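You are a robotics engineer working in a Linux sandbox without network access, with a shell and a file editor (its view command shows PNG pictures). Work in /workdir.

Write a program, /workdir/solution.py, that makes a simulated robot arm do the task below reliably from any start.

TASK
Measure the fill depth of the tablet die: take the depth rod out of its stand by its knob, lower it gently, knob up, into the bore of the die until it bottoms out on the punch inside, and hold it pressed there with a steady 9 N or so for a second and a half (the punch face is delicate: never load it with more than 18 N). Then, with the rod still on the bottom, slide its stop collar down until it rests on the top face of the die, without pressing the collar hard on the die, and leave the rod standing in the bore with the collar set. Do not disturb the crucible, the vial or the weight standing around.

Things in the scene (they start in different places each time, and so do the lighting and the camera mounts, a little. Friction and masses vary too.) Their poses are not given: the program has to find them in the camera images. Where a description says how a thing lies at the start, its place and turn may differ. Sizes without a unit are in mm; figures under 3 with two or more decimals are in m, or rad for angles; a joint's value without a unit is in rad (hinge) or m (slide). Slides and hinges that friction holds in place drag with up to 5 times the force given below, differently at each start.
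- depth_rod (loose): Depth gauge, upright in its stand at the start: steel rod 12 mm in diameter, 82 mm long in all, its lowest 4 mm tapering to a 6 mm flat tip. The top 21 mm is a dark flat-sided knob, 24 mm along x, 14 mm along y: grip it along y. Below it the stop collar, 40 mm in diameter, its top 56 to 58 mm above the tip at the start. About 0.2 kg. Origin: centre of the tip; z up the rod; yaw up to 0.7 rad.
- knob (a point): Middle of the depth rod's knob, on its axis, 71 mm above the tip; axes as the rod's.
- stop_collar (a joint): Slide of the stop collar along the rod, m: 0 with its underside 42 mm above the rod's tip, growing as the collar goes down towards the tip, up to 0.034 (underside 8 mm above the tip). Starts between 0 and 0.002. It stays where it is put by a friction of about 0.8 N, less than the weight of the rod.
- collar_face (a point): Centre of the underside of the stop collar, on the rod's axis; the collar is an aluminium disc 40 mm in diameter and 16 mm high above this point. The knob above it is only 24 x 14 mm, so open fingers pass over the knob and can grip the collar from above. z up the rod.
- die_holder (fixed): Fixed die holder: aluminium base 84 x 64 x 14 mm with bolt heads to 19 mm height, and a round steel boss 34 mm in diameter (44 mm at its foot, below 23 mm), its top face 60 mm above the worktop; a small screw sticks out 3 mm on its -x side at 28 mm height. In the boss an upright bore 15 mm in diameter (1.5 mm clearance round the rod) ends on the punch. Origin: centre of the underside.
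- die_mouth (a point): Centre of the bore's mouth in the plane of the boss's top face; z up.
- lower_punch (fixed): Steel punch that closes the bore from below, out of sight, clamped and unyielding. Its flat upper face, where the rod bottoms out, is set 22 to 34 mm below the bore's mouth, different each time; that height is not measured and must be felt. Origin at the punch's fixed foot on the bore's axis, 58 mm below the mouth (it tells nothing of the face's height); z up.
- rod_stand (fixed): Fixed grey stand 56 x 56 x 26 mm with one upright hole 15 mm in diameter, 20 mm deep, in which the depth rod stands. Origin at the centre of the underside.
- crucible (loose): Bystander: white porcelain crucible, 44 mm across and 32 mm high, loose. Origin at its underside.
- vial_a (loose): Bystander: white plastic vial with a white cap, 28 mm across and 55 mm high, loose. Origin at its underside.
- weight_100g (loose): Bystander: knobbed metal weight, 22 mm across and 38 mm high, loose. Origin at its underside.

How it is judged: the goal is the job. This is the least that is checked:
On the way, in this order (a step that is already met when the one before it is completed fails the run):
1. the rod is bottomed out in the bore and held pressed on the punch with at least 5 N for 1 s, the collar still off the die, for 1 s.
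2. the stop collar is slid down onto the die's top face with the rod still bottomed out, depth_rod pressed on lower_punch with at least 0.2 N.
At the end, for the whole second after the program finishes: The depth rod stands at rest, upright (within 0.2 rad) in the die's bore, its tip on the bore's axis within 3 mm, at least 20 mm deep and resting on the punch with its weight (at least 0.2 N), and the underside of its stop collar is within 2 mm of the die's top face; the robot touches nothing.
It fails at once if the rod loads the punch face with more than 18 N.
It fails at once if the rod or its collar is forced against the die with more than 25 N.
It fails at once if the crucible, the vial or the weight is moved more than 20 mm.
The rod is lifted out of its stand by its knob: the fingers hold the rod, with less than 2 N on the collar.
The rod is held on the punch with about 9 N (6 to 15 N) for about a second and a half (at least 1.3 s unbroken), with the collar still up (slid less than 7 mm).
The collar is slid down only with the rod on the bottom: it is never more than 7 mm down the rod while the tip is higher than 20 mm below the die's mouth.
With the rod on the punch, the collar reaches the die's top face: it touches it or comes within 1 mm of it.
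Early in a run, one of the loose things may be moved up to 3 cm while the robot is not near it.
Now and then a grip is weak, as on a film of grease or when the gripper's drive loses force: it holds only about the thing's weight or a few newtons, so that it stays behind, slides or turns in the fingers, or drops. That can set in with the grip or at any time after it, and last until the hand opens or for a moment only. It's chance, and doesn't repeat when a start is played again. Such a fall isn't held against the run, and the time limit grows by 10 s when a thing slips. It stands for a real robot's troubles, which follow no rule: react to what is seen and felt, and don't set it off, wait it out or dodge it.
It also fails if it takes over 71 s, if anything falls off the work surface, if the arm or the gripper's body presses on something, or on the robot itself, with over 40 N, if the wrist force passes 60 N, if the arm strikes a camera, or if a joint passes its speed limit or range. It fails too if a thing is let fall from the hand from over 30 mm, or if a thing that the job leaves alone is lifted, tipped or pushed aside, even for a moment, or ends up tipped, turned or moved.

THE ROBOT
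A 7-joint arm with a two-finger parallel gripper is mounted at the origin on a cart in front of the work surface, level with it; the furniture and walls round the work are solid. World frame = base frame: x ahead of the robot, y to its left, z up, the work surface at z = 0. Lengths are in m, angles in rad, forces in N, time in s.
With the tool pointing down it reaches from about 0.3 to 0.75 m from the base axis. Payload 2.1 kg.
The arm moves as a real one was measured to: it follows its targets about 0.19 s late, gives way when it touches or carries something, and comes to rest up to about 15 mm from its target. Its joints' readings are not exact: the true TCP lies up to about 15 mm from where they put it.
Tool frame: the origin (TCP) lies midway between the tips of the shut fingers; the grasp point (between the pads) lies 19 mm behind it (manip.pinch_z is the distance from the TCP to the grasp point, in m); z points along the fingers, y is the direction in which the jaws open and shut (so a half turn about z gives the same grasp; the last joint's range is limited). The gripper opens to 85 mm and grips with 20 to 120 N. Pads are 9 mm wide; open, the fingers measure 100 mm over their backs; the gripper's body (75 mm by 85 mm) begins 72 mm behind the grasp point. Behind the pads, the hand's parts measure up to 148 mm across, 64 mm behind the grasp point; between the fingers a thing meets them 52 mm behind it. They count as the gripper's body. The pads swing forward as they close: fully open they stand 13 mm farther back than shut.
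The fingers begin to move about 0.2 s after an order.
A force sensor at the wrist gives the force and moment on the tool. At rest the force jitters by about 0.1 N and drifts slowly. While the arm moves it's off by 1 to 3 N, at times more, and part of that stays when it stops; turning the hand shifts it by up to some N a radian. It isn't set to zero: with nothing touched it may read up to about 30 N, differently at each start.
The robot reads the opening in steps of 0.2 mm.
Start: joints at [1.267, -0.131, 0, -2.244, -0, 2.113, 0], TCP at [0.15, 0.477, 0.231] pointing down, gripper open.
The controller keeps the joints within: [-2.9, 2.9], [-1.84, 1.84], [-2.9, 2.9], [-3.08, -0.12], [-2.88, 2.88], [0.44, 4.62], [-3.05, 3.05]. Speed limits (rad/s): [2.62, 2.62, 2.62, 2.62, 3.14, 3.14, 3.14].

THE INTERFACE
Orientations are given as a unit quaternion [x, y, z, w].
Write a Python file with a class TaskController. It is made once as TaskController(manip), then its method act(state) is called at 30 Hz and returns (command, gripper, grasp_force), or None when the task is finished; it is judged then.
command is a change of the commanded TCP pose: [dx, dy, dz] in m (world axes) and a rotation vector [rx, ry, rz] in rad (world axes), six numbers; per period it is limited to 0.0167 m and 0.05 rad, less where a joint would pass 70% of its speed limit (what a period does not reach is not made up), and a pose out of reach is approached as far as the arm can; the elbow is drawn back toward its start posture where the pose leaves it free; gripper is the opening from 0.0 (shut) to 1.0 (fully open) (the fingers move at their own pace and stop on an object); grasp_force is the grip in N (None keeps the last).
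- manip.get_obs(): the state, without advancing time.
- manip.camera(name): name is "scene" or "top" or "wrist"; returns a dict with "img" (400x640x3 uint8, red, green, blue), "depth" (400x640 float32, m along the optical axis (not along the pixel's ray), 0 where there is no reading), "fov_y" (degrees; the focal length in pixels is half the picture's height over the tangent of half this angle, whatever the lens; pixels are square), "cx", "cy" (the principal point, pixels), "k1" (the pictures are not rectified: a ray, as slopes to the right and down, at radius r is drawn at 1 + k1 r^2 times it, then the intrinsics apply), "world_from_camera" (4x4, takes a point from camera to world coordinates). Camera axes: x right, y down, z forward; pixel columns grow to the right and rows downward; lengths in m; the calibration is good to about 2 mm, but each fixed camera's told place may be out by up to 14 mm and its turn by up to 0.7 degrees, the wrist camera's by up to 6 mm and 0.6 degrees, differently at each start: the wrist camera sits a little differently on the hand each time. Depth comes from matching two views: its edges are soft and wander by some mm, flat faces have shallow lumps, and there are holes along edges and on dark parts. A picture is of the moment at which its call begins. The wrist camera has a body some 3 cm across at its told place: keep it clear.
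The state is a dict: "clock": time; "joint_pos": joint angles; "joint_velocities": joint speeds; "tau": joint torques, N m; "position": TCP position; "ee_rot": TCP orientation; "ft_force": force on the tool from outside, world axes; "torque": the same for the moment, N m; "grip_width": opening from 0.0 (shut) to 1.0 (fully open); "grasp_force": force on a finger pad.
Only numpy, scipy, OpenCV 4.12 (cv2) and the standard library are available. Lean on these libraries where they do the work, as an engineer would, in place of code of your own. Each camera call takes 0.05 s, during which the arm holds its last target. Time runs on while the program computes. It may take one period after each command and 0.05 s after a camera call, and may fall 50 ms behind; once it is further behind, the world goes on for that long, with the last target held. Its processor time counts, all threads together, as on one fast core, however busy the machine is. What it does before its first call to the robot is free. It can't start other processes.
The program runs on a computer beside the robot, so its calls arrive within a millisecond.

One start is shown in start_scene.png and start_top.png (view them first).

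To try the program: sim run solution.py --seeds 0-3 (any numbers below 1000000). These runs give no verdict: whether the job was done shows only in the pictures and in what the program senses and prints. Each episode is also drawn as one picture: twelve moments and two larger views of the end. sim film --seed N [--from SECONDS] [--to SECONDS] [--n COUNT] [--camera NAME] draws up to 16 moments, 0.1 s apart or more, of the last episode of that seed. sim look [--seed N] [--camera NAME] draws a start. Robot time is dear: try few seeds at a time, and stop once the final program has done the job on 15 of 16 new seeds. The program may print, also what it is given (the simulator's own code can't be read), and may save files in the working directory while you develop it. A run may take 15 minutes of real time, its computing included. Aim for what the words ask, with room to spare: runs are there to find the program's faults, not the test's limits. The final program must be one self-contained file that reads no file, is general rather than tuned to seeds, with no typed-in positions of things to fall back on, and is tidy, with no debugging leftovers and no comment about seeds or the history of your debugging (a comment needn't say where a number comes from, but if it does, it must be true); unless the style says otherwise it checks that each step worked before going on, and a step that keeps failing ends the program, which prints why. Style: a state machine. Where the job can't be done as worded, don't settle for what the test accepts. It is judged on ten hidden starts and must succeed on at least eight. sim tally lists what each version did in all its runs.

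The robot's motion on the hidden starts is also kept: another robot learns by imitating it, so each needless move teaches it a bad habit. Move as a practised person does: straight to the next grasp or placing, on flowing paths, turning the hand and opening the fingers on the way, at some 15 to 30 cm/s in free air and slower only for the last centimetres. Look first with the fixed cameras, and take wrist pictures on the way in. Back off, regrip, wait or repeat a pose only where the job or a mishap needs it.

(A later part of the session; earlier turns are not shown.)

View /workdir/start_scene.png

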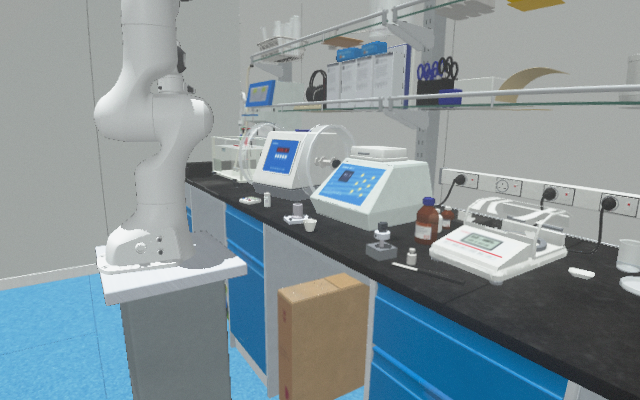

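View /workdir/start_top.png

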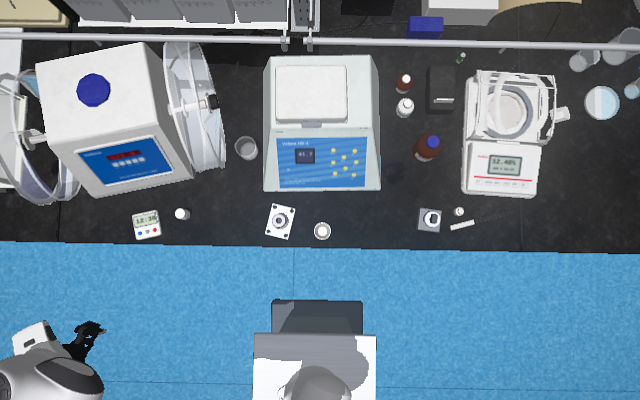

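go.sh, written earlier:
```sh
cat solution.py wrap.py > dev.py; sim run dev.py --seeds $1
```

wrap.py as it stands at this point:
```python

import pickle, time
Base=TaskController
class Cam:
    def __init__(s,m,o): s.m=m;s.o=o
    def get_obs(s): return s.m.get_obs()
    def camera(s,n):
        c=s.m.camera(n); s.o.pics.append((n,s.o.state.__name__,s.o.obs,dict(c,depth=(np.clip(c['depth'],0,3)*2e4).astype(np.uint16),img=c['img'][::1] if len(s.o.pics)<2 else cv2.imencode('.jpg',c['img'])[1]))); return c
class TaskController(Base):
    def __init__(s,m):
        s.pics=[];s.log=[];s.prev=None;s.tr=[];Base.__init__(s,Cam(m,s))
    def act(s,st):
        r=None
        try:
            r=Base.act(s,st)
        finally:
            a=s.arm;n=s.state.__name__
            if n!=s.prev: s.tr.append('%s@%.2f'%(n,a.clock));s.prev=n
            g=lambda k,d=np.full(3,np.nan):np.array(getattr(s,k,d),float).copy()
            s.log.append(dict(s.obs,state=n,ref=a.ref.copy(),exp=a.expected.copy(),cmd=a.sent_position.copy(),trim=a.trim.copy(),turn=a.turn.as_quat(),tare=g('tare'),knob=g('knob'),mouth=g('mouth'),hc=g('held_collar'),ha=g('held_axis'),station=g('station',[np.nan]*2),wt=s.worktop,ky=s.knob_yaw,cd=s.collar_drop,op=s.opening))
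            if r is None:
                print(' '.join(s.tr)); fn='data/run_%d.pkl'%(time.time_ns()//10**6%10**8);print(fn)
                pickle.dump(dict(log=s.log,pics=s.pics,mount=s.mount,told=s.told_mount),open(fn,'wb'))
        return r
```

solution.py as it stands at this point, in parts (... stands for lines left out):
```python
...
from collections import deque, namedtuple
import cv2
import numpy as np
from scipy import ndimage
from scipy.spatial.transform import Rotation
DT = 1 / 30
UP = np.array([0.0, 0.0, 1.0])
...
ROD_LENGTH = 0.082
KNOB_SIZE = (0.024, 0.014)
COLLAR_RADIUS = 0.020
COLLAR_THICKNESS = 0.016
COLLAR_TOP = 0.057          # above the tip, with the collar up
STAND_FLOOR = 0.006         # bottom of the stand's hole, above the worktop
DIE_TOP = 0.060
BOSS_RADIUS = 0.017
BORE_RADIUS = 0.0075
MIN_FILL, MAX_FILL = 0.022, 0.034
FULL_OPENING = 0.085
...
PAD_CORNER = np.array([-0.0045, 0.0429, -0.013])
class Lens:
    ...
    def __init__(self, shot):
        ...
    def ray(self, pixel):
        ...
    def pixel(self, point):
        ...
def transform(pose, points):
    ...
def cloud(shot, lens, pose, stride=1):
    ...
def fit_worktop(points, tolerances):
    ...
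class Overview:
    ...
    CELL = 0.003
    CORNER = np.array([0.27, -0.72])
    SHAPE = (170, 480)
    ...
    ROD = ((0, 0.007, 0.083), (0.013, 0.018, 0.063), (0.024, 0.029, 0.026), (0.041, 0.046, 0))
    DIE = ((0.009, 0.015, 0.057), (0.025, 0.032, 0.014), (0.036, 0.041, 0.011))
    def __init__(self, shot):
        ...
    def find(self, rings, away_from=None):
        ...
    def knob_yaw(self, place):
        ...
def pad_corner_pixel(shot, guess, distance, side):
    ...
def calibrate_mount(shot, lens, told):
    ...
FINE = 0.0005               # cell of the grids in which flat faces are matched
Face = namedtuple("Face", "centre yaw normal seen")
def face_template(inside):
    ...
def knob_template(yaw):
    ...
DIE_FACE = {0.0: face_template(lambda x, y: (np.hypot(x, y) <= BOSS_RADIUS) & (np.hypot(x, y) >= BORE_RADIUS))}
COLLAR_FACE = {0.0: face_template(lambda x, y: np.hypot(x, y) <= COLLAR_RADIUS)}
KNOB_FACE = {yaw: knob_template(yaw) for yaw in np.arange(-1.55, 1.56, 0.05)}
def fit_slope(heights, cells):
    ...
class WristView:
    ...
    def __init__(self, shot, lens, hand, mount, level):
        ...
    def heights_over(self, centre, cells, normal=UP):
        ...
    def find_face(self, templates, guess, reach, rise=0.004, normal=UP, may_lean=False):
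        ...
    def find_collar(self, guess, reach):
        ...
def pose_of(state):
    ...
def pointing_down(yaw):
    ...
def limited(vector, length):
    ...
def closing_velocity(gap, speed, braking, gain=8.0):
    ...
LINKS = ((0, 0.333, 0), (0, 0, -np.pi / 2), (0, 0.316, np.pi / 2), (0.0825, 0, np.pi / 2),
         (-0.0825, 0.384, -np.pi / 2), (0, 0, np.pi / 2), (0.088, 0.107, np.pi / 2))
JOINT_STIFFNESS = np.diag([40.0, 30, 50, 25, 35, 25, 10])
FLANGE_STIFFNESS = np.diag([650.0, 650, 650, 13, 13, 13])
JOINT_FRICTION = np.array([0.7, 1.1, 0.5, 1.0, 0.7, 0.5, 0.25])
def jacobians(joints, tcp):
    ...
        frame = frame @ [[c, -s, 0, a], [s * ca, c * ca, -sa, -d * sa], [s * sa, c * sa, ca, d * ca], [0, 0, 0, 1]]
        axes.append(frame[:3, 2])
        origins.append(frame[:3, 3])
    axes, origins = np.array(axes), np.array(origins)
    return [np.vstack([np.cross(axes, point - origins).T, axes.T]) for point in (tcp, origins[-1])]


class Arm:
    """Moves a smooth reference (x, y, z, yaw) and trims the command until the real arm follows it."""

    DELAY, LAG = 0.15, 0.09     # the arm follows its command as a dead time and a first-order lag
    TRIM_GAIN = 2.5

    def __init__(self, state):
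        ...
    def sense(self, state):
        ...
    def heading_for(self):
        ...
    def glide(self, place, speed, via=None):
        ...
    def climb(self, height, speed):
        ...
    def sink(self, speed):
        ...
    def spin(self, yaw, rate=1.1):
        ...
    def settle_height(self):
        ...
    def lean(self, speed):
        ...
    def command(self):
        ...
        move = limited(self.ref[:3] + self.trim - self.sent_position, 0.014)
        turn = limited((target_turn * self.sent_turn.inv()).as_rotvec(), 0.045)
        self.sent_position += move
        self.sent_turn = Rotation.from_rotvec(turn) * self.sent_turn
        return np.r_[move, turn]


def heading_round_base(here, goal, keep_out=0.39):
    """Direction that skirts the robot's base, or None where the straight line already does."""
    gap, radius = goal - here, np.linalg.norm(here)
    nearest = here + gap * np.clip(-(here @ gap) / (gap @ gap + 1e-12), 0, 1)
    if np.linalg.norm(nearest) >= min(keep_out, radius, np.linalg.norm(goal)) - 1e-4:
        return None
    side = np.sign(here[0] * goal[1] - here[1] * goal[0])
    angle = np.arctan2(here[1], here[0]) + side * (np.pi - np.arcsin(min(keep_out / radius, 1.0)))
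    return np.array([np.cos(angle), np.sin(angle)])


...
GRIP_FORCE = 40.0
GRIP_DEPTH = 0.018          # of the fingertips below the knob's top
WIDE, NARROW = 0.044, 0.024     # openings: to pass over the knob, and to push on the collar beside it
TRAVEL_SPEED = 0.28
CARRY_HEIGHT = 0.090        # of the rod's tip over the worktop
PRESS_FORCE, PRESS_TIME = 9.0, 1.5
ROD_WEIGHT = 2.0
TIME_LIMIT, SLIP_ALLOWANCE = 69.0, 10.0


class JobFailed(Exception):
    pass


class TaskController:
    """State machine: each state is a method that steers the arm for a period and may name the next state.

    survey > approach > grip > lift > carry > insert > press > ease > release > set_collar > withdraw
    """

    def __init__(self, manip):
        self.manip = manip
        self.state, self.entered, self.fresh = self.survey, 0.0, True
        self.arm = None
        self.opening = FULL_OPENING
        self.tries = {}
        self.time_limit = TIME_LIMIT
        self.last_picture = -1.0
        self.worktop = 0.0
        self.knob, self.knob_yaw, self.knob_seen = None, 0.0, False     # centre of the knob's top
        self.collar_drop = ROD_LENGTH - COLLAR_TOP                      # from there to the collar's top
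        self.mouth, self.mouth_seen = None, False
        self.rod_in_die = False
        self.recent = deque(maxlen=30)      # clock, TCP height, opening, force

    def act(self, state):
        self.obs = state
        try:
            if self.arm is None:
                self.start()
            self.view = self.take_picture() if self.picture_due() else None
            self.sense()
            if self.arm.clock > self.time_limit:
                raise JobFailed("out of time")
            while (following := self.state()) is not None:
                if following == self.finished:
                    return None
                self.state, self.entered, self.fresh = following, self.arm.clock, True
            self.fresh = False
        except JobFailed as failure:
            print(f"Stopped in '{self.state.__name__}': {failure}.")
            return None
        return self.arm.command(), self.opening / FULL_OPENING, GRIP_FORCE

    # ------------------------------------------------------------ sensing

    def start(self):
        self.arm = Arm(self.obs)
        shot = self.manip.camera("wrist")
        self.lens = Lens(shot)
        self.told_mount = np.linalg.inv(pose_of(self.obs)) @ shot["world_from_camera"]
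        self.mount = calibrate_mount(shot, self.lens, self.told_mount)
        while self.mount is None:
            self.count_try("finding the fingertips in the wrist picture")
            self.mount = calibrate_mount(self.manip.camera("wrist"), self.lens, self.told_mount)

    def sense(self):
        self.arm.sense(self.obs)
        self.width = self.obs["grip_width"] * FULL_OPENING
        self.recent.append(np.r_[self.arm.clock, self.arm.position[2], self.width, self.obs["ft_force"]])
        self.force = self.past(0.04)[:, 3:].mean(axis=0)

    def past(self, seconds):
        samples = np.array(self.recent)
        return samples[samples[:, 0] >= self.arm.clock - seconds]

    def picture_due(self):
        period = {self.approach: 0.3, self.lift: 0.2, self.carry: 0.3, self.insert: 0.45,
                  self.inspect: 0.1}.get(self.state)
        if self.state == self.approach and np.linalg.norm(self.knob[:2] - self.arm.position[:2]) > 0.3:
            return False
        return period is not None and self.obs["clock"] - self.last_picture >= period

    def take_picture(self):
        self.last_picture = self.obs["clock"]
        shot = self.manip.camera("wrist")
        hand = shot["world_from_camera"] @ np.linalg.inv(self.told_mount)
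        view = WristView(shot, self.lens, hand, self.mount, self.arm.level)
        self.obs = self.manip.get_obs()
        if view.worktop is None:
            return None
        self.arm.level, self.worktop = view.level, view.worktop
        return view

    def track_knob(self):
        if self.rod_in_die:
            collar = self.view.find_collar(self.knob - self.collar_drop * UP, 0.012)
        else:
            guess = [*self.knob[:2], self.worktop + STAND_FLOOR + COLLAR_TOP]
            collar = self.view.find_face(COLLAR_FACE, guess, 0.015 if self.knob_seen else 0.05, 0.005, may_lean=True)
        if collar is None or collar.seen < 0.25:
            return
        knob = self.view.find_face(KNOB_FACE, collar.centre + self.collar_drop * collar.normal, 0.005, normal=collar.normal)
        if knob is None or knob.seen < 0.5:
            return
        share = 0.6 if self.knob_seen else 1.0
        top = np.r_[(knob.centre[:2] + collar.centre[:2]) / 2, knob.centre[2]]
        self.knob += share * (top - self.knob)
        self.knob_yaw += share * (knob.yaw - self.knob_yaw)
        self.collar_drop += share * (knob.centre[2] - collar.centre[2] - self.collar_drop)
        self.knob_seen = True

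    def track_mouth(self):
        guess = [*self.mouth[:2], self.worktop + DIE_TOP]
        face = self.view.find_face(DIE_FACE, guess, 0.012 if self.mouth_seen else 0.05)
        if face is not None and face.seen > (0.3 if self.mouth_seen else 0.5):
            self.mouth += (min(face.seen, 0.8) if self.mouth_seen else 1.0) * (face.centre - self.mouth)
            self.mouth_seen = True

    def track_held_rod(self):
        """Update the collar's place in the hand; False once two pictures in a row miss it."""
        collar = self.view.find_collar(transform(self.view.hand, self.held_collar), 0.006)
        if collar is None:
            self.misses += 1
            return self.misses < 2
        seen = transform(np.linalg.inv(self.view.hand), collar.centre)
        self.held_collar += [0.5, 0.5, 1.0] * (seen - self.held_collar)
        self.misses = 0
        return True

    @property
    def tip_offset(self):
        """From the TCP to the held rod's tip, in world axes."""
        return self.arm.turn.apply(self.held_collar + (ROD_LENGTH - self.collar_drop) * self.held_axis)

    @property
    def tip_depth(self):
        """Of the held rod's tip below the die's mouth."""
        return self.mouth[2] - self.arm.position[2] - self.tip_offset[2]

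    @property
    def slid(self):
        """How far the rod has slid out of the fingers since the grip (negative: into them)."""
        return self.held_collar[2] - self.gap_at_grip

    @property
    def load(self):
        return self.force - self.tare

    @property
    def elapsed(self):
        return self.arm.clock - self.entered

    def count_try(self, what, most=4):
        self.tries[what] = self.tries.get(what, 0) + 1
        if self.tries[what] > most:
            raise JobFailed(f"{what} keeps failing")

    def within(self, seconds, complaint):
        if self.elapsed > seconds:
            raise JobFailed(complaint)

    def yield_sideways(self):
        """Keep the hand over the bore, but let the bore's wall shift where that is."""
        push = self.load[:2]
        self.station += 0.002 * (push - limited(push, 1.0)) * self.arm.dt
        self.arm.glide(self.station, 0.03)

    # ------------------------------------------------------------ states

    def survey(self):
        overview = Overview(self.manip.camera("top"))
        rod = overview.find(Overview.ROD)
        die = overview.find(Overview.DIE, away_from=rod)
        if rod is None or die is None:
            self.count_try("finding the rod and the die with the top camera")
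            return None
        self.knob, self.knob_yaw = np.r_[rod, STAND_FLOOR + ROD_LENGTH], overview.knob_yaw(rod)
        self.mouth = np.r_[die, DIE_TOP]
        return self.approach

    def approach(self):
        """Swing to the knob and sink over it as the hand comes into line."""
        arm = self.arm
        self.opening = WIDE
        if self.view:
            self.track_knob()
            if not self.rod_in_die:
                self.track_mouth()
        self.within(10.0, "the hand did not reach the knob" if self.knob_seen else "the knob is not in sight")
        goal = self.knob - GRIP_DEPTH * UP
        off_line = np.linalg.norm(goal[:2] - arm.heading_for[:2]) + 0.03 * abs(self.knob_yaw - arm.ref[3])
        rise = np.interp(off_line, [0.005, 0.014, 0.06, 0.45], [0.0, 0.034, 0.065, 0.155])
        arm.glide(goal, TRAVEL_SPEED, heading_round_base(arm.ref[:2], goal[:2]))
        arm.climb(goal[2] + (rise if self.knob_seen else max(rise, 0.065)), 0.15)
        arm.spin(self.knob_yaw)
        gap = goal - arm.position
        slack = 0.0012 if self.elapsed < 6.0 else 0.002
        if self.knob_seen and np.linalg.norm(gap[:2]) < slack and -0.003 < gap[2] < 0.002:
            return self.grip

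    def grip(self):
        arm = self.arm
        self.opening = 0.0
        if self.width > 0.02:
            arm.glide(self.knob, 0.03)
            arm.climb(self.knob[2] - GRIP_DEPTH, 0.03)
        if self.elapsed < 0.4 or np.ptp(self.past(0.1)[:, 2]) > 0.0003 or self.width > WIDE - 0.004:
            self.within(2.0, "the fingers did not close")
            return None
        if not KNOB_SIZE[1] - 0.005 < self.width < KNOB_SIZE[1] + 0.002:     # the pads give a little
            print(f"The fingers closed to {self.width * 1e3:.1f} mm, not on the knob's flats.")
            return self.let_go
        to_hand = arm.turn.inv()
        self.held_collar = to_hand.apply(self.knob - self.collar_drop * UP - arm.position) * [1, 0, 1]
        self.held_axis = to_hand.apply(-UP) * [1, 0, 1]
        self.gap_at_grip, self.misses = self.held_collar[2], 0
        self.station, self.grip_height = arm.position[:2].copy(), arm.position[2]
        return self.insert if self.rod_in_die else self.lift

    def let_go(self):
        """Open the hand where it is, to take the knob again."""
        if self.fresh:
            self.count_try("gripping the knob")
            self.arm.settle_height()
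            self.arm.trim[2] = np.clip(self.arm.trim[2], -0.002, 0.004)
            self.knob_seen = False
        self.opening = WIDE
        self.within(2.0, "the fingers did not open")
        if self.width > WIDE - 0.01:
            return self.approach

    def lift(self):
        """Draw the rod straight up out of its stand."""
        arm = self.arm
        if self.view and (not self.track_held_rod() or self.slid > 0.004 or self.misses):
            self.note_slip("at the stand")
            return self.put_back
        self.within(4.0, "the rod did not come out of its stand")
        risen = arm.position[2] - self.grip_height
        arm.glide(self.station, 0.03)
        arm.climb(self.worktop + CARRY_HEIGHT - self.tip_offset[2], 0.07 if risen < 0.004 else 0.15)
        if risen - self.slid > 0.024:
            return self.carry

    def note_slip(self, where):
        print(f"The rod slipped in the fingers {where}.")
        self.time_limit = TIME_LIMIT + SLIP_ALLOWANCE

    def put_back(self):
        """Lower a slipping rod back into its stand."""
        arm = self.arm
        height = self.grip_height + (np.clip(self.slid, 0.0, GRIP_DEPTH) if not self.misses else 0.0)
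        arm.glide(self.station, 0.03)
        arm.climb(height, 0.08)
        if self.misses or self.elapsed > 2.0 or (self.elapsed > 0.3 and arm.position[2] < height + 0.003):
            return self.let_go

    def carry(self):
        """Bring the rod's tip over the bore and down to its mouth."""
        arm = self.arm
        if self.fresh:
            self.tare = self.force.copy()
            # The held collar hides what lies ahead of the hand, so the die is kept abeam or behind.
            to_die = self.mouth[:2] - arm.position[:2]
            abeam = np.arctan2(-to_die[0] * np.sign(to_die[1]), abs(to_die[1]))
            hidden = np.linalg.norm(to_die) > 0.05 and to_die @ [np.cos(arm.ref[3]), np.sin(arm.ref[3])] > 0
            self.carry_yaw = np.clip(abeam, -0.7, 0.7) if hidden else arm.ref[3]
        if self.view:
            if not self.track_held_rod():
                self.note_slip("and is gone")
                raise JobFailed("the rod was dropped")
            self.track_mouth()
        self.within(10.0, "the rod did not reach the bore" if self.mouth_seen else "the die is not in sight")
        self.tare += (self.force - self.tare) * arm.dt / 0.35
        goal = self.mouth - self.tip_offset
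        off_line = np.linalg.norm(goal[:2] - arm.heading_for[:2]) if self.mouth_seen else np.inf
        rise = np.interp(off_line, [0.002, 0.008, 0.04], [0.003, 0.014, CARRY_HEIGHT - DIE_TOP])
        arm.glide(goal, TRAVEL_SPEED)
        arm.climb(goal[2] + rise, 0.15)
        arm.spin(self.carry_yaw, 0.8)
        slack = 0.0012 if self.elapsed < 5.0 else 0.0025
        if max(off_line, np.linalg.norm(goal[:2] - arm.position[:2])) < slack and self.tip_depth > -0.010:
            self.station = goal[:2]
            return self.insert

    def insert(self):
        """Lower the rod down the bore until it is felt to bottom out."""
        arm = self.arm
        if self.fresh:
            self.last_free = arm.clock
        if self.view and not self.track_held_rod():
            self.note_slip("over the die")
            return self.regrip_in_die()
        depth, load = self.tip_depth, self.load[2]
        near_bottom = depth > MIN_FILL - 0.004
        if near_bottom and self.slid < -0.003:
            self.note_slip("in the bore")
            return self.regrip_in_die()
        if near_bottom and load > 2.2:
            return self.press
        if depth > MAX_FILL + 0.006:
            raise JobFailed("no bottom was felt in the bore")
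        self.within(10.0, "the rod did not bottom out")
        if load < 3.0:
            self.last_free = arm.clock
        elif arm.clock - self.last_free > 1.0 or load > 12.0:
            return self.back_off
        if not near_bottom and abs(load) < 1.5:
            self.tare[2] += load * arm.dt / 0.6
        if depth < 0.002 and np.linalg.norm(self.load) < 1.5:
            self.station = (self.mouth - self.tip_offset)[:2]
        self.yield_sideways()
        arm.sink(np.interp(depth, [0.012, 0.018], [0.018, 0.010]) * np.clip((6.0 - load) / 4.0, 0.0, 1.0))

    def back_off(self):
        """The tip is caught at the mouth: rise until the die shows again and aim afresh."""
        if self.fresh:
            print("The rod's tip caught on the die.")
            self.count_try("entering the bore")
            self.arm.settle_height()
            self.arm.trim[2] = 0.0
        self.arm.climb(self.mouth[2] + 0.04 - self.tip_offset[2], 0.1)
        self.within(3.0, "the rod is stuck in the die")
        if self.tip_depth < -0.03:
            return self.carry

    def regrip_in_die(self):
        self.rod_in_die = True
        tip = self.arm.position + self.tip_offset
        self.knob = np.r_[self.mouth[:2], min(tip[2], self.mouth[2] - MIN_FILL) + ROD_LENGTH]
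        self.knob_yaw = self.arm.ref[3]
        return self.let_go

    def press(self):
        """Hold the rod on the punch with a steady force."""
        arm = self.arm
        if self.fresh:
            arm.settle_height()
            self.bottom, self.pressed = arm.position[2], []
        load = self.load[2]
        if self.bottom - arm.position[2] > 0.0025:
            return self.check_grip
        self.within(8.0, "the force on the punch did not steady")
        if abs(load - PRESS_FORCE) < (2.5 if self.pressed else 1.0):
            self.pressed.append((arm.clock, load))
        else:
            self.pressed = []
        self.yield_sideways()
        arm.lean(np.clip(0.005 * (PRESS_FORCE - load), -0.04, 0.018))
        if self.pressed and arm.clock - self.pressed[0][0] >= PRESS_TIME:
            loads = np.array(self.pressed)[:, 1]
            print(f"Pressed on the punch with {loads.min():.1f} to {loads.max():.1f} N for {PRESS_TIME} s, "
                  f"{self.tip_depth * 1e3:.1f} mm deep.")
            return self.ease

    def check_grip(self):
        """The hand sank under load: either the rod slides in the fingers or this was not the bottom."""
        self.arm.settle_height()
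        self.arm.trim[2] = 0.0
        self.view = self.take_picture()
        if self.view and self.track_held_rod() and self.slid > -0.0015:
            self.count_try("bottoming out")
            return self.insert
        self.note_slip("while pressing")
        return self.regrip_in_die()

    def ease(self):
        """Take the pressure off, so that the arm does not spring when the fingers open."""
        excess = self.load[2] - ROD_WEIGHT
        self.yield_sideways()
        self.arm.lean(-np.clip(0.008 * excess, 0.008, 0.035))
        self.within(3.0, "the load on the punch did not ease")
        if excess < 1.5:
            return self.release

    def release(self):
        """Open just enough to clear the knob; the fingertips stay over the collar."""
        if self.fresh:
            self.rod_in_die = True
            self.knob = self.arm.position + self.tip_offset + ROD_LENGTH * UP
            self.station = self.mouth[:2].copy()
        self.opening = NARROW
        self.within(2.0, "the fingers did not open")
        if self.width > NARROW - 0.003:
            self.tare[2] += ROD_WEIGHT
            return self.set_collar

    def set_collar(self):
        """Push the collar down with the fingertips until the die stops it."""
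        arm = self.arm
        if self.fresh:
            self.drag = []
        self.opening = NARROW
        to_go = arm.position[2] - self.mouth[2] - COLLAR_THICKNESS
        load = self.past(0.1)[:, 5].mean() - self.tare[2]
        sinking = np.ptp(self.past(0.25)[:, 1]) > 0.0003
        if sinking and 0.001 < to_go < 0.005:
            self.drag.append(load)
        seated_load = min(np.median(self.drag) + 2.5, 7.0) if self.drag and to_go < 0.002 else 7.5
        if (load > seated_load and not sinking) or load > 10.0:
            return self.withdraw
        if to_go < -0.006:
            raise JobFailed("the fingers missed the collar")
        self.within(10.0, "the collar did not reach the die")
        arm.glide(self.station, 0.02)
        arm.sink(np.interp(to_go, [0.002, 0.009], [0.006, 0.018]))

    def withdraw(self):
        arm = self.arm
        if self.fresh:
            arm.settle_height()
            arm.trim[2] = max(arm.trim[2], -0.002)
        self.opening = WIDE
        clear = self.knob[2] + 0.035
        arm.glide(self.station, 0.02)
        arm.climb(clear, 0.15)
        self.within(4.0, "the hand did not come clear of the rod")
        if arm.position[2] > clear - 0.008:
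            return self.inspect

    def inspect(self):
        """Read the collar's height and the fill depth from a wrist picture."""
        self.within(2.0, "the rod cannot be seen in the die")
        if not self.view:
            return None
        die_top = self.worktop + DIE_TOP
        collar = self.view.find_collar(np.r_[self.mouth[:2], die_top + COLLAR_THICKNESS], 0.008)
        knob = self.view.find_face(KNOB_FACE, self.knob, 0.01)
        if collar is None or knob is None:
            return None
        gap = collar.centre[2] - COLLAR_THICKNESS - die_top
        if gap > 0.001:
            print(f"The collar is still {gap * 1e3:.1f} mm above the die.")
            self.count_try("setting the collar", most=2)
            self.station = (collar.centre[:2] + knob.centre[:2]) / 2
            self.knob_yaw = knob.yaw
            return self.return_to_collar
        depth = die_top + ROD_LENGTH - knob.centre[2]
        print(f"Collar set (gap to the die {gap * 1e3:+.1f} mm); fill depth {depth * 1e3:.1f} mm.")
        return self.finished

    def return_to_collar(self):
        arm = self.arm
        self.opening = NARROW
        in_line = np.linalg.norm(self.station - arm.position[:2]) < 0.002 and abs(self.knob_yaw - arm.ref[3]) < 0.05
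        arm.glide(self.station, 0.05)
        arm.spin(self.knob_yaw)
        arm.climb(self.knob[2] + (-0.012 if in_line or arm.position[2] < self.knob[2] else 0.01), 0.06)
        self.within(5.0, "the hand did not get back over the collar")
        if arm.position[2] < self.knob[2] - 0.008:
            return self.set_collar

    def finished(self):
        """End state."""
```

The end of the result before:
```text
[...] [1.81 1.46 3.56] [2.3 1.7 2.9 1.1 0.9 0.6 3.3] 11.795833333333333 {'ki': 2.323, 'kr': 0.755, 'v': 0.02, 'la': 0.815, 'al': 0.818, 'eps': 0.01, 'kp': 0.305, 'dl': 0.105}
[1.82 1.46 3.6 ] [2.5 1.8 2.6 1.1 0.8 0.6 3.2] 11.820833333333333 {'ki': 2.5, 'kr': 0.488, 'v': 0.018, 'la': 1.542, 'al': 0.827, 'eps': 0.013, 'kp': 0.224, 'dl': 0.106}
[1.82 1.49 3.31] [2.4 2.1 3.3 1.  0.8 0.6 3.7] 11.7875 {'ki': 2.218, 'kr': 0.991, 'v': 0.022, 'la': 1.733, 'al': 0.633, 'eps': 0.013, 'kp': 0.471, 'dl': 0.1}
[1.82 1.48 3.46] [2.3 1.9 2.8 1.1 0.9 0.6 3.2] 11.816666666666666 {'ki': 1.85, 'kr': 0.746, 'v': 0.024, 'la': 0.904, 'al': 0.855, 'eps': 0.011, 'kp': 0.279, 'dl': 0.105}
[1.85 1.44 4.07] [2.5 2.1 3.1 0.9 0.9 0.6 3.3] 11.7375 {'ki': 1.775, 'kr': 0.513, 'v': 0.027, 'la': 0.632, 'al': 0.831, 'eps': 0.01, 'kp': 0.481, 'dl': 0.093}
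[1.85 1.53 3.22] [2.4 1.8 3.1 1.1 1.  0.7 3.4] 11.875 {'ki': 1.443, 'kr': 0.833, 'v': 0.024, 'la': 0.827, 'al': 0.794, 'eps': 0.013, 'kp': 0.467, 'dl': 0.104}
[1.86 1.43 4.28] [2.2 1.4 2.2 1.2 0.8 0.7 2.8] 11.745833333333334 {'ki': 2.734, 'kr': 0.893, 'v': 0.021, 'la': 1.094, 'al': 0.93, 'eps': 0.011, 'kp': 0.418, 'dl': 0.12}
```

```bash
cd /workdir; python3 - <<'E'
s=open('solution.py').read()
a=s.index("class Arm:");b=s.index("def heading_round_base")
s=s[:a]+'''def attitude(ref):
    """Orientation of a reference: pointing down with its yaw, then tipped about x and y."""
    return Rotation.from_rotvec([ref[4], ref[5], 0.0]) * pointing_down(ref[3])


class Arm:
    """Moves a smooth reference (x, y, z, yaw, tilt x, tilt y) and makes the soft arm follow it.

    The command is the reference plus an integrated trim, a proportional term and the offset that
    overcomes each joint's friction in the direction it has to turn.
    """

    DELAY, LAG = 0.105, 0.09    # the arm is expected to follow with a dead time and a first-order lag

    def __init__(self, state):
        pose = pose_of(state)
        self.ref = np.r_[pose[:3, 3], np.arctan2(pose[1, 0], pose[0, 0]), 0.0, 0.0]
        self.expected = self.ref.copy()
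        self.velocity = np.zeros(6)
        self.trim, self.assist = np.zeros(6), np.zeros(6)
        self.preload = np.zeros(3)          # offset of the command that presses on a contact
        self.level = Rotation.identity()    # from the hand's orientation as read to its true one
        self.sent_position, self.sent_turn = pose[:3, 3].copy(), Rotation.from_quat(state["ee_rot"])
        self.clock = state["clock"]
        self.history = deque([np.r_[self.clock, self.ref]], maxlen=12)
        self.sense(state)

    def sense(self, state):
        self.dt = float(np.clip(state["clock"] - self.clock, DT, 0.12))
        self.clock, self.joints = state["clock"], state["joint_pos"]
        self.position = np.array(state["position"])
        self.turn = self.level * Rotation.from_quat(state["ee_rot"])
        past = np.array(self.history)
        delayed = np.array([np.interp(self.clock - self.DELAY, past[:, 0], column) for column in past.T[1:]])
        self.expected += (delayed - self.expected) * self.dt / (self.LAG + self.dt)
        self.wanted = np.zeros(6)
        self.feeling = self.braced = False

    @property
    def heading_for(self):
        """Where the TCP will be once it has caught up with the reference."""
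        return self.position + (self.ref - self.expected)[:3]

    def glide(self, place, speed, via=None):
        gap = place[:2] - self.ref[:2]
        if via is not None:
            gap = via * np.linalg.norm(gap)
        self.wanted[:2] = closing_velocity(gap, speed, 0.5)

    def climb(self, height, speed):
        self.wanted[2] = closing_velocity(height - self.ref[2], speed, 0.5)

    def spin(self, yaw, rate=1.1):
        self.wanted[3] = closing_velocity(yaw - self.ref[3], rate, 2.0)

    def tip(self, tilt, rate=0.35):
        self.wanted[4:] = closing_velocity(tilt[:2] - self.ref[4:], rate, 2.0)

    def sink(self, speed):
        """Go down, giving way to whatever is met."""
        self.feeling = True
        self.wanted[2] = -speed

    def lean(self, velocity):
        """Change the force on what the hand rests on, with the position feedback frozen."""
        self.braced = True
        self.velocity[:] = 0.0
        self.preload += velocity * self.dt

    def relax(self):
        """Stop pressing: put the reference's height where the arm is."""
        self.preload[:] = 0.0
        self.ref[2] = self.expected[2] = self.position[2]
        self.velocity[2] = 0.0
        for entry in self.history:
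            entry[3] = self.position[2]

    def follow(self):
        error = np.r_[self.expected[:3] - self.position, (attitude(self.expected) * self.turn.inv()).as_rotvec()]
        if self.feeling:
            error[2] = 0.0
        lead = (self.ref - self.expected)[[0, 1, 2, 4, 5, 3]]
        gain = 2.3 * self.dt / (1 + (np.linalg.norm(lead[:3]) / 0.02) ** 2)
        self.trim += gain * np.r_[limited(error[:3], 0.008), 0.7 * limited(error[3:], 0.03)]
        self.trim = np.r_[limited(self.trim[:3], 0.018), limited(self.trim[3:], 0.05)]
        at_tcp, at_flange = jacobians(self.joints, self.position)
        friction = 0.85 * JOINT_FRICTION * np.tanh(np.linalg.pinv(at_tcp) @ (error + lead) / 0.012)
        stiffness = JOINT_STIFFNESS + at_flange.T @ FLANGE_STIFFNESS @ at_flange
        self.assist = (at_tcp @ np.linalg.solve(stiffness, friction)
                       + 0.35 * np.r_[limited(error[:3], 0.004), limited(error[3:], 0.015)])

    def command(self, held_longer):
        """The next step; it leads a little if a picture is about to hold it for longer."""
        change = self.wanted - self.velocity
        self.velocity += np.r_[limited(change[:2], 0.8 * self.dt), limited(change[2], 0.9 * self.dt),
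                               limited(change[3:], 3.0 * self.dt)]
        self.ref += self.velocity * self.dt
        self.history.append(np.r_[self.clock, self.ref])
        if not self.braced:
            self.follow()
        aim, offset = self.ref + self.velocity * 0.025 * held_longer, self.trim + self.assist
        target_turn = Rotation.from_rotvec(offset[3:]) * self.level.inv() * attitude(aim)
        move = limited(aim[:3] + offset[:3] + self.preload - self.sent_position, 0.016)
        turn = limited((target_turn * self.sent_turn.inv()).as_rotvec(), 0.048)
        self.sent_position += move
        self.sent_turn = Rotation.from_rotvec(turn) * self.sent_turn
        return np.r_[move, turn]


'''+s[b:]
a=s.index("class TaskController")
s=s[:a]+'''class TaskController:
    """State machine: each state is a method that steers the arm for a period and may name the next state.

    survey > approach > grip > lift > carry > insert > press > release > set_collar > withdraw > inspect
    """

    def __init__(self, manip):
        self.manip = manip
        self.state, self.entered, self.fresh = self.survey, 0.0, True
        self.arm = None
        self.opening = FULL_OPENING
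        self.tries = {}
        self.time_limit = TIME_LIMIT
        self.last_picture = -1.0
        self.worktop = 0.0
        self.knob, self.knob_yaw, self.knob_seen = None, 0.0, False     # centre of the knob's top
        self.rod_axis = UP
        self.collar_drop = ROD_LENGTH - COLLAR_TOP                      # knob's top to collar's top
        self.mouth, self.mouth_seen = None, False
        self.rod_in_die = False
        self.recent = deque(maxlen=30)      # clock, TCP height, opening, force

    def act(self, state):
        self.obs = state
        try:
            if self.arm is None:
                self.start()
            self.view = self.take_picture() if self.picture_due(state["clock"]) else None
            self.sense()
            if self.arm.clock > self.time_limit:
                raise JobFailed("out of time")
            while (following := self.state()) is not None:
                if following == self.finished:
                    return None
                self.state, self.entered, self.fresh = following, self.arm.clock, True
                self.arm.sense(self.obs)
            self.fresh = False
        except JobFailed as failure:
            print(f"Stopped in '{self.state.__name__}': {failure}.")
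            return None
        return self.arm.command(self.picture_due(self.arm.clock + DT)), self.opening / FULL_OPENING, GRIP_FORCE

    # ------------------------------------------------------------ sensing

    def start(self):
        self.arm = Arm(self.obs)
        shot = self.manip.camera("wrist")
        self.lens = Lens(shot)
        self.told_mount = np.linalg.inv(pose_of(self.obs)) @ shot["world_from_camera"]
        self.mount = calibrate_mount(shot, self.lens, self.told_mount)
        while self.mount is None:
            self.count_try("finding the fingertips in the wrist picture")
            self.mount = calibrate_mount(self.manip.camera("wrist"), self.lens, self.told_mount)

    def sense(self):
        self.arm.sense(self.obs)
        self.width = self.obs["grip_width"] * FULL_OPENING
        self.recent.append(np.r_[self.arm.clock, self.arm.position[2], self.width, self.obs["ft_force"]])
        self.force = self.past(0.04)[:, 3:].mean(axis=0)

    def past(self, seconds):
        samples = np.array(self.recent)
        return samples[samples[:, 0] >= self.arm.clock - seconds]

    def picture_due(self, clock):
        period = {self.approach: 0.3, self.lift: 0.2, self.carry: 0.3, self.insert: 0.4,
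                  self.set_collar: 0.3, self.inspect: 0.1}.get(self.state)
        if period is None:
            return False
        if self.state == self.approach and np.linalg.norm(self.knob[:2] - self.arm.position[:2]) > 0.25:
            return False
        return clock - self.last_picture >= period + 0.15 * (np.linalg.norm(self.arm.velocity[:2]) > 0.2)

    def take_picture(self):
        self.last_picture = self.obs["clock"]
        shot = self.manip.camera("wrist")
        hand = shot["world_from_camera"] @ np.linalg.inv(self.told_mount)
        view = WristView(shot, self.lens, hand, self.mount, self.arm.level)
        self.obs = self.manip.get_obs()
        if view.worktop is None:
            return None
        self.arm.level, self.worktop = view.level, view.worktop
        return view

    def track_knob(self):
        if self.rod_in_die:
            collar = self.view.find_collar(self.knob - self.collar_drop * self.rod_axis, 0.015)
        else:
            guess = [*self.knob[:2], self.worktop + STAND_FLOOR + COLLAR_TOP]
            collar = self.view.find_face(COLLAR_FACE, guess, 0.02 if self.knob_seen else 0.05, 0.005, may_lean=True)
        if collar is None or collar.seen < 0.3:
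            return
        axis = collar.normal if np.linalg.norm(collar.normal[:2]) > 0.05 else UP
        knob = self.view.find_face(KNOB_FACE, collar.centre + self.collar_drop * axis, 0.005, normal=axis)
        if knob is None or knob.seen < 0.5:
            return
        drop = (knob.centre - collar.centre) @ axis
        top = (knob.centre + collar.centre + drop * axis) / 2
        share = 0.7 if self.knob_seen and np.linalg.norm(top - self.knob) < 0.004 else 1.0
        self.knob += share * (top - self.knob)
        self.knob_yaw += share * (knob.yaw - self.knob_yaw)
        self.collar_drop += share * (drop - self.collar_drop)
        self.rod_axis, self.knob_seen = axis, True

    def track_mouth(self):
        guess = [*self.mouth[:2], self.worktop + DIE_TOP]
        face = self.view.find_face(DIE_FACE, guess, 0.015 if self.mouth_seen else 0.05)
        if face is not None and face.seen > (0.28 if self.mouth_seen else 0.5):
            self.mouth += (min(1.5 * face.seen, 0.9) if self.mouth_seen else 1.0) * (face.centre - self.mouth)
            self.mouth_seen = True

    def rod_is_held(self):
        """Follow the rod's place in the hand; False once it has left the fingers."""
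        if self.view:
            hand = self.view.hand
            collar = self.view.find_collar(transform(hand, self.held_collar), 0.008)
            self.misses = self.misses + 1 if collar is None else 0
            if collar is not None:
                seen, axis = transform(np.linalg.inv(hand), collar.centre), -collar.normal @ hand[:3, :3]
                self.held_collar += [0.6, 0.6, 1.0] * (seen - self.held_collar)
                if abs(axis[0] - self.held_axis[0]) > 0.04:
                    self.held_axis = axis * [1, 0, 1]
        return self.misses < 2 and self.width > 0.007

    @property
    def tip_offset(self):
        """From the TCP to the held rod's tip, in world axes."""
        return self.arm.turn.apply(self.held_collar + (ROD_LENGTH - self.collar_drop) * self.held_axis)

    @property
    def tip_depth(self):
        """Of the held rod's tip below the die's mouth."""
        return self.mouth[2] - self.arm.position[2] - self.tip_offset[2]

    @property
    def slid(self):
        """How far the rod has slid out of the fingers since the grip (negative: into them)."""
        return self.held_collar[2] - self.gap_at_grip

    @property
    def load(self):
        return self.force - self.tare

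    @property
    def elapsed(self):
        return self.arm.clock - self.entered

    # ------------------------------------------------------------ shared by the states

    def count_try(self, what, most=4):
        self.tries[what] = self.tries.get(what, 0) + 1
        if self.tries[what] > most:
            raise JobFailed(f"{what} keeps failing")

    def within(self, seconds, complaint):
        if self.elapsed > seconds:
            raise JobFailed(complaint)

    def note_slip(self, where):
        print(f"The rod slipped in the fingers {where}.")
        self.time_limit = TIME_LIMIT + SLIP_ALLOWANCE

    def hold_rod_upright(self):
        """Tip the hand against any turn of the rod in the fingers; returns the TCP-to-tip offset then."""
        level_hand = pointing_down(self.arm.ref[3])
        tilt = limited(np.cross(level_hand.apply(self.held_axis), -UP), 0.4)
        self.arm.tip(tilt)
        to_tip = self.held_collar + (ROD_LENGTH - self.collar_drop) * self.held_axis
        return (Rotation.from_rotvec(tilt) * level_hand).apply(to_tip)

    def side_push(self):
        """The sideways force beyond what the sensor's noise can explain."""
        return self.load[:2] - limited(self.load[:2], 1.0)

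    def yield_sideways(self):
        """Keep the hand at its station, but let a sideways force shift where that is."""
        self.station += 0.0015 * self.side_push() * self.arm.dt
        self.arm.glide(self.station, 0.03)

    def lost_at_die(self, where):
        self.note_slip(where)
        self.rod_in_die, self.rod_axis, self.knob_yaw = True, UP, self.arm.ref[3]
        self.knob = self.mouth + (ROD_LENGTH - (MIN_FILL + MAX_FILL) / 2) * UP
        return self.let_go

    # ------------------------------------------------------------ the usual course

    def survey(self):
        overview = Overview(self.manip.camera("top"))
        rod = overview.find(Overview.ROD)
        die = overview.find(Overview.DIE, away_from=rod)
        if rod is None or die is None:
            self.count_try("finding the rod and the die with the top camera")
            return None
        self.knob, self.knob_yaw = np.r_[rod, STAND_FLOOR + ROD_LENGTH], overview.knob_yaw(rod)
        self.mouth = np.r_[die, DIE_TOP]
        return self.approach

    def approach(self):
        """Swing to the knob and sink over it as the hand comes into line."""
        arm = self.arm
        self.opening = WIDE
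        if self.view:
            self.track_knob()
            if not self.rod_in_die:
                self.track_mouth()
        self.within(10.0, "the hand did not reach the knob" if self.knob_seen else "the knob is not in sight")
        goal, tilt = self.knob - GRIP_DEPTH * self.rod_axis, np.cross(UP, self.rod_axis)
        if self.fresh:
            self.funnel = ([0.007, 0.016, 0.06, max(np.linalg.norm(goal[:2] - arm.position[:2]), 0.1)],
                           [0.0, 0.034, 0.06, max(arm.position[2] - goal[2], 0.06)])
        off_line = np.linalg.norm(goal[:2] - arm.heading_for[:2]) + 0.03 * abs(self.knob_yaw - arm.ref[3])
        rise = np.interp(off_line, *self.funnel)
        if arm.position[2] < self.knob[2] and off_line < 0.016:      # already astride the knob
            rise = 0.0
        if not self.knob_seen:
            rise = max(rise, 0.06 if self.elapsed > 0.15 else arm.ref[2] - goal[2])
        arm.glide(goal, TRAVEL_SPEED, heading_round_base(arm.ref[:2], goal[:2]))
        arm.climb(goal[2] + rise, 0.15)
        arm.spin(self.knob_yaw)
        arm.tip(tilt)
        gap = goal - arm.position
        turned = np.linalg.norm(np.r_[self.knob_yaw, tilt[:2]] - arm.ref[3:]) < 0.05
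        if self.knob_seen and turned and np.linalg.norm(gap[:2]) < 0.002 and -0.004 < gap[2] < 0.002:
            return self.grip

    def grip(self):
        arm = self.arm
        self.opening = 0.0
        if self.width > 0.02:
            goal = self.knob - GRIP_DEPTH * self.rod_axis
            arm.glide(goal, 0.03)
            arm.climb(goal[2], 0.03)
        if self.elapsed < 0.4 or np.ptp(self.past(0.07)[:, 2]) > 0.0003 or self.width > WIDE - 0.004:
            self.within(2.0, "the fingers did not close")
            return None
        if not KNOB_SIZE[1] - 0.005 < self.width < KNOB_SIZE[1] + 0.002:     # the pads give a little
            print(f"The fingers closed to {self.width * 1e3:.1f} mm, not on the knob's flats.")
            return self.let_go
        to_hand = arm.turn.inv()
        self.held_collar = to_hand.apply(self.knob - self.collar_drop * self.rod_axis - arm.position) * [1, 0, 1]
        self.held_axis = to_hand.apply(-self.rod_axis) * [1, 0, 1]
        self.gap_at_grip, self.misses = self.held_collar[2], 0
        self.socket = (self.knob - (ROD_LENGTH - 0.012) * self.rod_axis)[:2]     # middle of the hole it is in
        self.grip_height = arm.position[2]
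        return self.straighten

    def straighten(self):
        """Bring the rod upright if it leaned in its hole."""
        self.station = self.socket - self.hold_rod_upright()[:2]
        self.arm.glide(self.station, 0.02)
        self.within(3.0, "the leaning rod would not come upright")
        if np.linalg.norm(self.arm.turn.apply(self.held_axis)[:2]) < 0.03:
            return self.insert if self.rod_in_die else self.lift

    def lift(self):
        """Draw the rod straight up out of its stand."""
        arm = self.arm
        if not self.rod_is_held() or self.misses or self.slid > 0.004:
            self.note_slip("at the stand")
            return self.put_back
        self.within(4.0, "the rod did not come out of its stand")
        risen = arm.position[2] - self.grip_height
        arm.glide(self.station, 0.03)
        arm.climb(self.worktop + CARRY_HEIGHT - self.tip_offset[2], 0.07 if risen < 0.004 else 0.15)
        if risen - self.slid > 0.022:
            return self.carry

    def carry(self):
        """Bring the rod's tip over the bore and down to its mouth."""
        arm = self.arm
        if self.fresh:
            self.tare = self.force.copy()
            # The held collar hides what lies ahead of the hand, so the die is kept abeam or behind.
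            to_die = self.mouth[:2] - arm.position[:2]
            abeam = np.arctan2(-to_die[0] * np.sign(to_die[1]), abs(to_die[1]))
            hidden = np.linalg.norm(to_die) > 0.05 and to_die @ [np.cos(arm.ref[3]), np.sin(arm.ref[3])] > 0
            self.carry_yaw = np.clip(abeam, -0.7, 0.7) if hidden else arm.ref[3]
        if not self.rod_is_held():
            self.note_slip("and fell")
            raise JobFailed("the rod was dropped")
        if self.view:
            self.track_mouth()
        self.within(10.0, "the rod did not reach the bore" if self.mouth_seen else "the die is not in sight")
        self.tare += (self.force - self.tare) * arm.dt / 0.3
        goal = self.mouth - self.hold_rod_upright()
        off_line = np.linalg.norm(goal[:2] - arm.heading_for[:2]) if self.mouth_seen else np.inf
        rise = np.interp(off_line, [0.004, 0.012, 0.05], [0.003, 0.014, CARRY_HEIGHT - DIE_TOP])
        arm.glide(goal, TRAVEL_SPEED)
        arm.climb(goal[2] + rise, 0.15)
        arm.spin(self.carry_yaw, 0.8)
        miss = np.linalg.norm((arm.position + self.tip_offset - self.mouth)[:2])
        if miss < 0.0025 and off_line < 0.003 and self.tip_depth > -0.010:
            self.station = goal[:2]
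            return self.insert

    def insert(self):
        """Lower the rod down the bore until it is felt to bottom out."""
        arm = self.arm
        if self.fresh:
            self.last_free = arm.clock
        if not self.rod_is_held():
            return self.lost_at_die("over the die")
        depth, load = self.tip_depth, self.load[2]
        near_bottom = depth > MIN_FILL - 0.004
        if near_bottom and self.slid < -0.003:
            return self.lost_at_die("in the bore")
        if near_bottom and load > 2.0:
            return self.press
        if depth > MAX_FILL + 0.006:
            raise JobFailed("no bottom was felt in the bore")
        self.within(10.0, "the rod did not bottom out")
        if load < 3.0:
            self.last_free = arm.clock
        elif arm.clock - self.last_free > 1.0 or load > 12.0:
            return self.back_off
        if not near_bottom and abs(load) < 1.5:
            self.tare += self.load * [depth < 0, depth < 0, 1] * arm.dt / 0.5
        upright_tip = self.hold_rod_upright()
        if depth < 0.0:
            if self.view:
                self.track_mouth()
            self.station = (self.mouth - upright_tip)[:2]
        self.yield_sideways()
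        arm.sink(np.interp(depth, [0.012, 0.018], [0.018, 0.011]) * np.clip((6.0 - load) / 4.0, 0.0, 1.0))

    def press(self):
        """Hold the rod on the punch with a steady force."""
        arm = self.arm
        if self.fresh:
            self.bottom, self.pressed = arm.position[2], []
        load = self.load[2]
        if self.bottom - arm.position[2] > 0.0025:
            return self.check_grip
        self.within(8.0, "the force on the punch did not steady")
        if abs(load - PRESS_FORCE) < (2.5 if self.pressed else 1.0):
            self.pressed.append((arm.clock, load))
        else:
            self.pressed = []
        arm.lean(np.r_[0.002 * self.side_push(), np.clip(0.005 * (load - PRESS_FORCE), -0.018, 0.04)])
        if self.pressed and arm.clock - self.pressed[0][0] >= PRESS_TIME:
            loads = np.array(self.pressed)[:, 1]
            print(f"Pressed on the punch with {loads.min():.1f} to {loads.max():.1f} N for {PRESS_TIME} s, "
                  f"{self.tip_depth * 1e3:.1f} mm deep.")
            return self.release

    def release(self):
        """Ease off, then open just enough to clear the knob; the fingertips stay over the collar."""
        arm = self.arm
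        if self.fresh:
            self.rod_in_die = True
            self.knob = arm.position + self.tip_offset + ROD_LENGTH * UP
        arm.lean(closing_velocity(0.004 * UP - arm.preload, 0.04, 0.5))
        if self.elapsed > 0.15:
            self.opening = NARROW
        self.within(2.0, "the fingers did not open")
        if self.width > KNOB_SIZE[1] + 0.003:
            self.tare[2] += ROD_WEIGHT
            arm.ref[2] += arm.preload[2]
            arm.preload[:] = 0.0
            self.station = self.mouth[:2] + limited(self.station - self.mouth[:2], 0.0015)
            return self.set_collar

    def set_collar(self):
        """Push the collar down with the fingertips until the die stops it, keeping the rod upright."""
        arm = self.arm
        if self.fresh:
            self.drag, self.rod_lean, self.seated_since = [], 0.0, None
        self.opening = NARROW
        to_go = arm.position[2] - self.mouth[2] - COLLAR_THICKNESS
        if self.view:
            collar = self.view.find_collar(np.r_[self.mouth[:2], self.view.tcp[2] - 0.003], 0.01)
            if collar is not None:
                self.rod_lean = np.linalg.norm(collar.normal[:2])
                touching = self.view.tcp[2] - collar.centre[2] < 0.002 + 0.015 * self.rod_lean
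                if touching and self.rod_lean > 0.03:
                    self.station = self.view.tcp[:2] - 0.04 * collar.normal[:2]
        load = self.past(0.1)[:, 5].mean() - self.tare[2]
        sinking = np.ptp(self.past(0.2)[:, 1]) > 0.0003
        if sinking and 0.002 < to_go < 0.006:
            self.drag.append(load)
        seating_load = min(np.median(self.drag) + 2.5, 6.5) if self.drag and to_go < 0.003 else 7.0
        if self.seated_since is None and ((load > seating_load and not sinking) or load > 10.0):
            self.seated_since = arm.clock
        if self.seated_since is not None and (self.rod_lean < 0.04 or arm.clock - self.seated_since > 2.5):
            return self.withdraw
        if to_go < -0.006:
            raise JobFailed("the fingers missed the collar")
        self.within(12.0, "the collar did not reach the die")
        self.yield_sideways()
        arm.tip(np.zeros(2))
        if self.seated_since is None:
            arm.sink(np.interp(to_go, [0.003, 0.009], [0.008, 0.018]))
        else:
            arm.sink(np.clip(0.003 * (seating_load - load), -0.01, 0.008))

    def withdraw(self):
        arm = self.arm
        if self.fresh:
            arm.relax()
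        self.opening = WIDE
        clear = self.knob[2] + 0.03
        arm.glide(self.station, 0.02)
        arm.climb(clear, 0.15 if self.elapsed > 0.3 else 0.04)
        self.within(4.0, "the hand did not come clear of the rod")
        if arm.position[2] > clear - 0.006:
            return self.inspect

    def inspect(self):
        """Read the collar's height and the fill depth from a wrist picture."""
        self.within(2.0, "the rod cannot be seen in the die")
        if not self.view:
            return None
        die_top = self.worktop + DIE_TOP
        collar = self.view.find_collar(np.r_[self.mouth[:2], die_top + COLLAR_THICKNESS], 0.01)
        knob = collar and self.view.find_face(KNOB_FACE, self.knob, 0.015, normal=collar.normal)
        if knob is None:
            return None
        gap = collar.centre[2] - COLLAR_THICKNESS - die_top
        if gap > 0.001:
            print(f"The collar is still {gap * 1e3:.1f} mm above the die.")
            self.count_try("setting the collar", most=2)
            self.station, self.knob_yaw = collar.centre[:2].copy(), knob.yaw
            return self.return_to_collar
        depth = die_top + ROD_LENGTH - knob.centre[2]
        print(f"Collar set: gap to the die {gap * 1e3:+.1f} mm, lean {np.linalg.norm(collar.normal[:2]):.2f} rad. "
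              f"Fill depth {depth * 1e3:.1f} mm.")
        return self.finished

    def finished(self):
        """End state."""

    # ------------------------------------------------------------ mishaps

    def let_go(self):
        """Open the hand where it is, to take the knob again."""
        if self.fresh:
            self.count_try("gripping the knob")
            self.arm.relax()
            self.knob_seen = False
        self.opening = WIDE
        self.within(2.0, "the fingers did not open")
        if self.width > WIDE - 0.003:
            return self.approach

    def put_back(self):
        """Lower a slipping rod back into its stand."""
        arm = self.arm
        held = self.rod_is_held() and not self.misses
        height = self.grip_height + np.clip(self.slid, 0.0, GRIP_DEPTH)
        arm.glide(self.station, 0.03)
        arm.climb(height, 0.08)
        if not held or self.elapsed > 2.0 or (self.elapsed > 0.3 and arm.position[2] < height + 0.003):
            return self.let_go

    def back_off(self):
        """The tip is caught at the mouth: rise until the die shows again and aim afresh."""
        if self.fresh:
            print("The rod's tip caught on the die.")
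            self.count_try("entering the bore")
            self.arm.relax()
        self.arm.climb(self.mouth[2] + 0.03 - self.tip_offset[2], 0.1)
        self.within(3.0, "the rod is stuck in the die")
        if self.tip_depth < -0.022:
            return self.carry

    def check_grip(self):
        """The hand sank under load: either the rod slides in the fingers or this was not the bottom."""
        if self.fresh:
            self.arm.relax()
            self.slid_before = self.slid
        if not self.view and self.elapsed < 0.5:
            return None
        if self.rod_is_held() and not self.misses and self.slid > self.slid_before - 0.0015:
            self.count_try("bottoming out")
            return self.insert
        return self.lost_at_die("while pressing")

    def return_to_collar(self):
        arm = self.arm
        astride = arm.position[2] < self.knob[2]
        in_line = np.linalg.norm(self.station - arm.position[:2]) < 0.004 and abs(self.knob_yaw - arm.ref[3]) < 0.1
        arm.glide(self.station, 0.05)
        arm.spin(self.knob_yaw)
        arm.climb(self.knob[2] + (-0.015 if in_line or astride else 0.01), 0.08)
        self.within(5.0, "the hand did not get back over the collar")
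        if arm.position[2] < self.knob[2] - 0.006:
            return self.set_collar
'''
s=s.replace("                self.arm.sense(self.obs)\n            self.fresh = False","                self.arm.clear_orders()\n            self.fresh = False")
s=s.replace('''        self.wanted = np.zeros(6)
        self.feeling = self.braced = False
''','''        self.clear_orders()

    def clear_orders(self):
        """Come to rest unless told otherwise in this period."""
        self.wanted = np.zeros(6)
        self.feeling = self.braced = False
''')
s=s.replace("self.set_collar: 0.3, self.inspect: 0.1}","self.set_collar: 0.3,\n                  self.inspect: 0.1, self.check_grip: 0.1}")
open('solution.py','w').write(s)
s=open('wrap.py').read()
s=s.replace("trim=a.trim.copy(),","trim=a.trim.copy(),cr=a.sent_turn.as_quat(),lean=getattr(s,'rod_lean',0),")
open('wrap.py','w').write(s)
E
sh go.sh 0-2
```

```text
seed 0: ran (16.22 s, 0.13 s of it while the program computed)
  peaks (forces smoothed over 0.04 s; joint_speed as a share of its limit): {'wrist_N': 7.66, 'joint_speed': 0.45}
  printed:
    Pressed on the punch with 8.2 to 9.8 N for 1.5 s, 24.1 mm deep.
    Collar set: gap to the die -0.1 mm, lean 0.00 rad. Fill depth 24.1 mm.
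    approach@0.00 grip@3.23 lift@3.73 carry@4.28 insert@6.45 press@8.60 release@10.70 set_collar@11.13 withdraw@13.78 inspect@14.75
    data/run_22796604.pkl
seed 1: ran (16.06 s, 0.19 s of it while the program computed)
  peaks (forces smoothed over 0.04 s; joint_speed as a share of its limit): {'wrist_N': 9.3, 'joint_speed': 0.49}
  printed:
    Pressed on the punch with 8.1 to 11.3 N for 1.5 s, 30.2 mm deep.
    Collar set: gap to the die +0.1 mm, lean 0.00 rad. Fill depth 30.1 mm.
    approach@0.00 grip@2.79 lift@3.29 carry@3.88 insert@6.39 press@9.24 release@11.28 set_collar@11.71 withdraw@13.69 inspect@14.59
    data/run_22796589.pkl
seed 2: ran (16.76 s, 0.11 s of it while the program computed)
  peaks (forces smoothed over 0.04 s; joint_speed as a share of its limit): {'wrist_N': 8.58, 'joint_speed': 0.45}
  printed:
    Pressed on the punch with 8.0 to 10.0 N for 1.5 s, 29.2 mm deep.
    Collar set: gap to the die -0.1 mm, lean 0.00 rad. Fill depth 29.1 mm.
    approach@0.00 grip@3.53 lift@4.03 carry@4.58 insert@6.88 press@9.45 release@11.62 set_collar@12.05 withdraw@14.38 inspect@15.32
    data/run_22808109.pkl
seed 0 drawn, picture: /workdir/pics/film_13_0.png
seed 1 drawn, picture: /workdir/pics/film_13_1.png
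seed 2 drawn, picture: /workdir/pics/film_13_2.png
3 run
```

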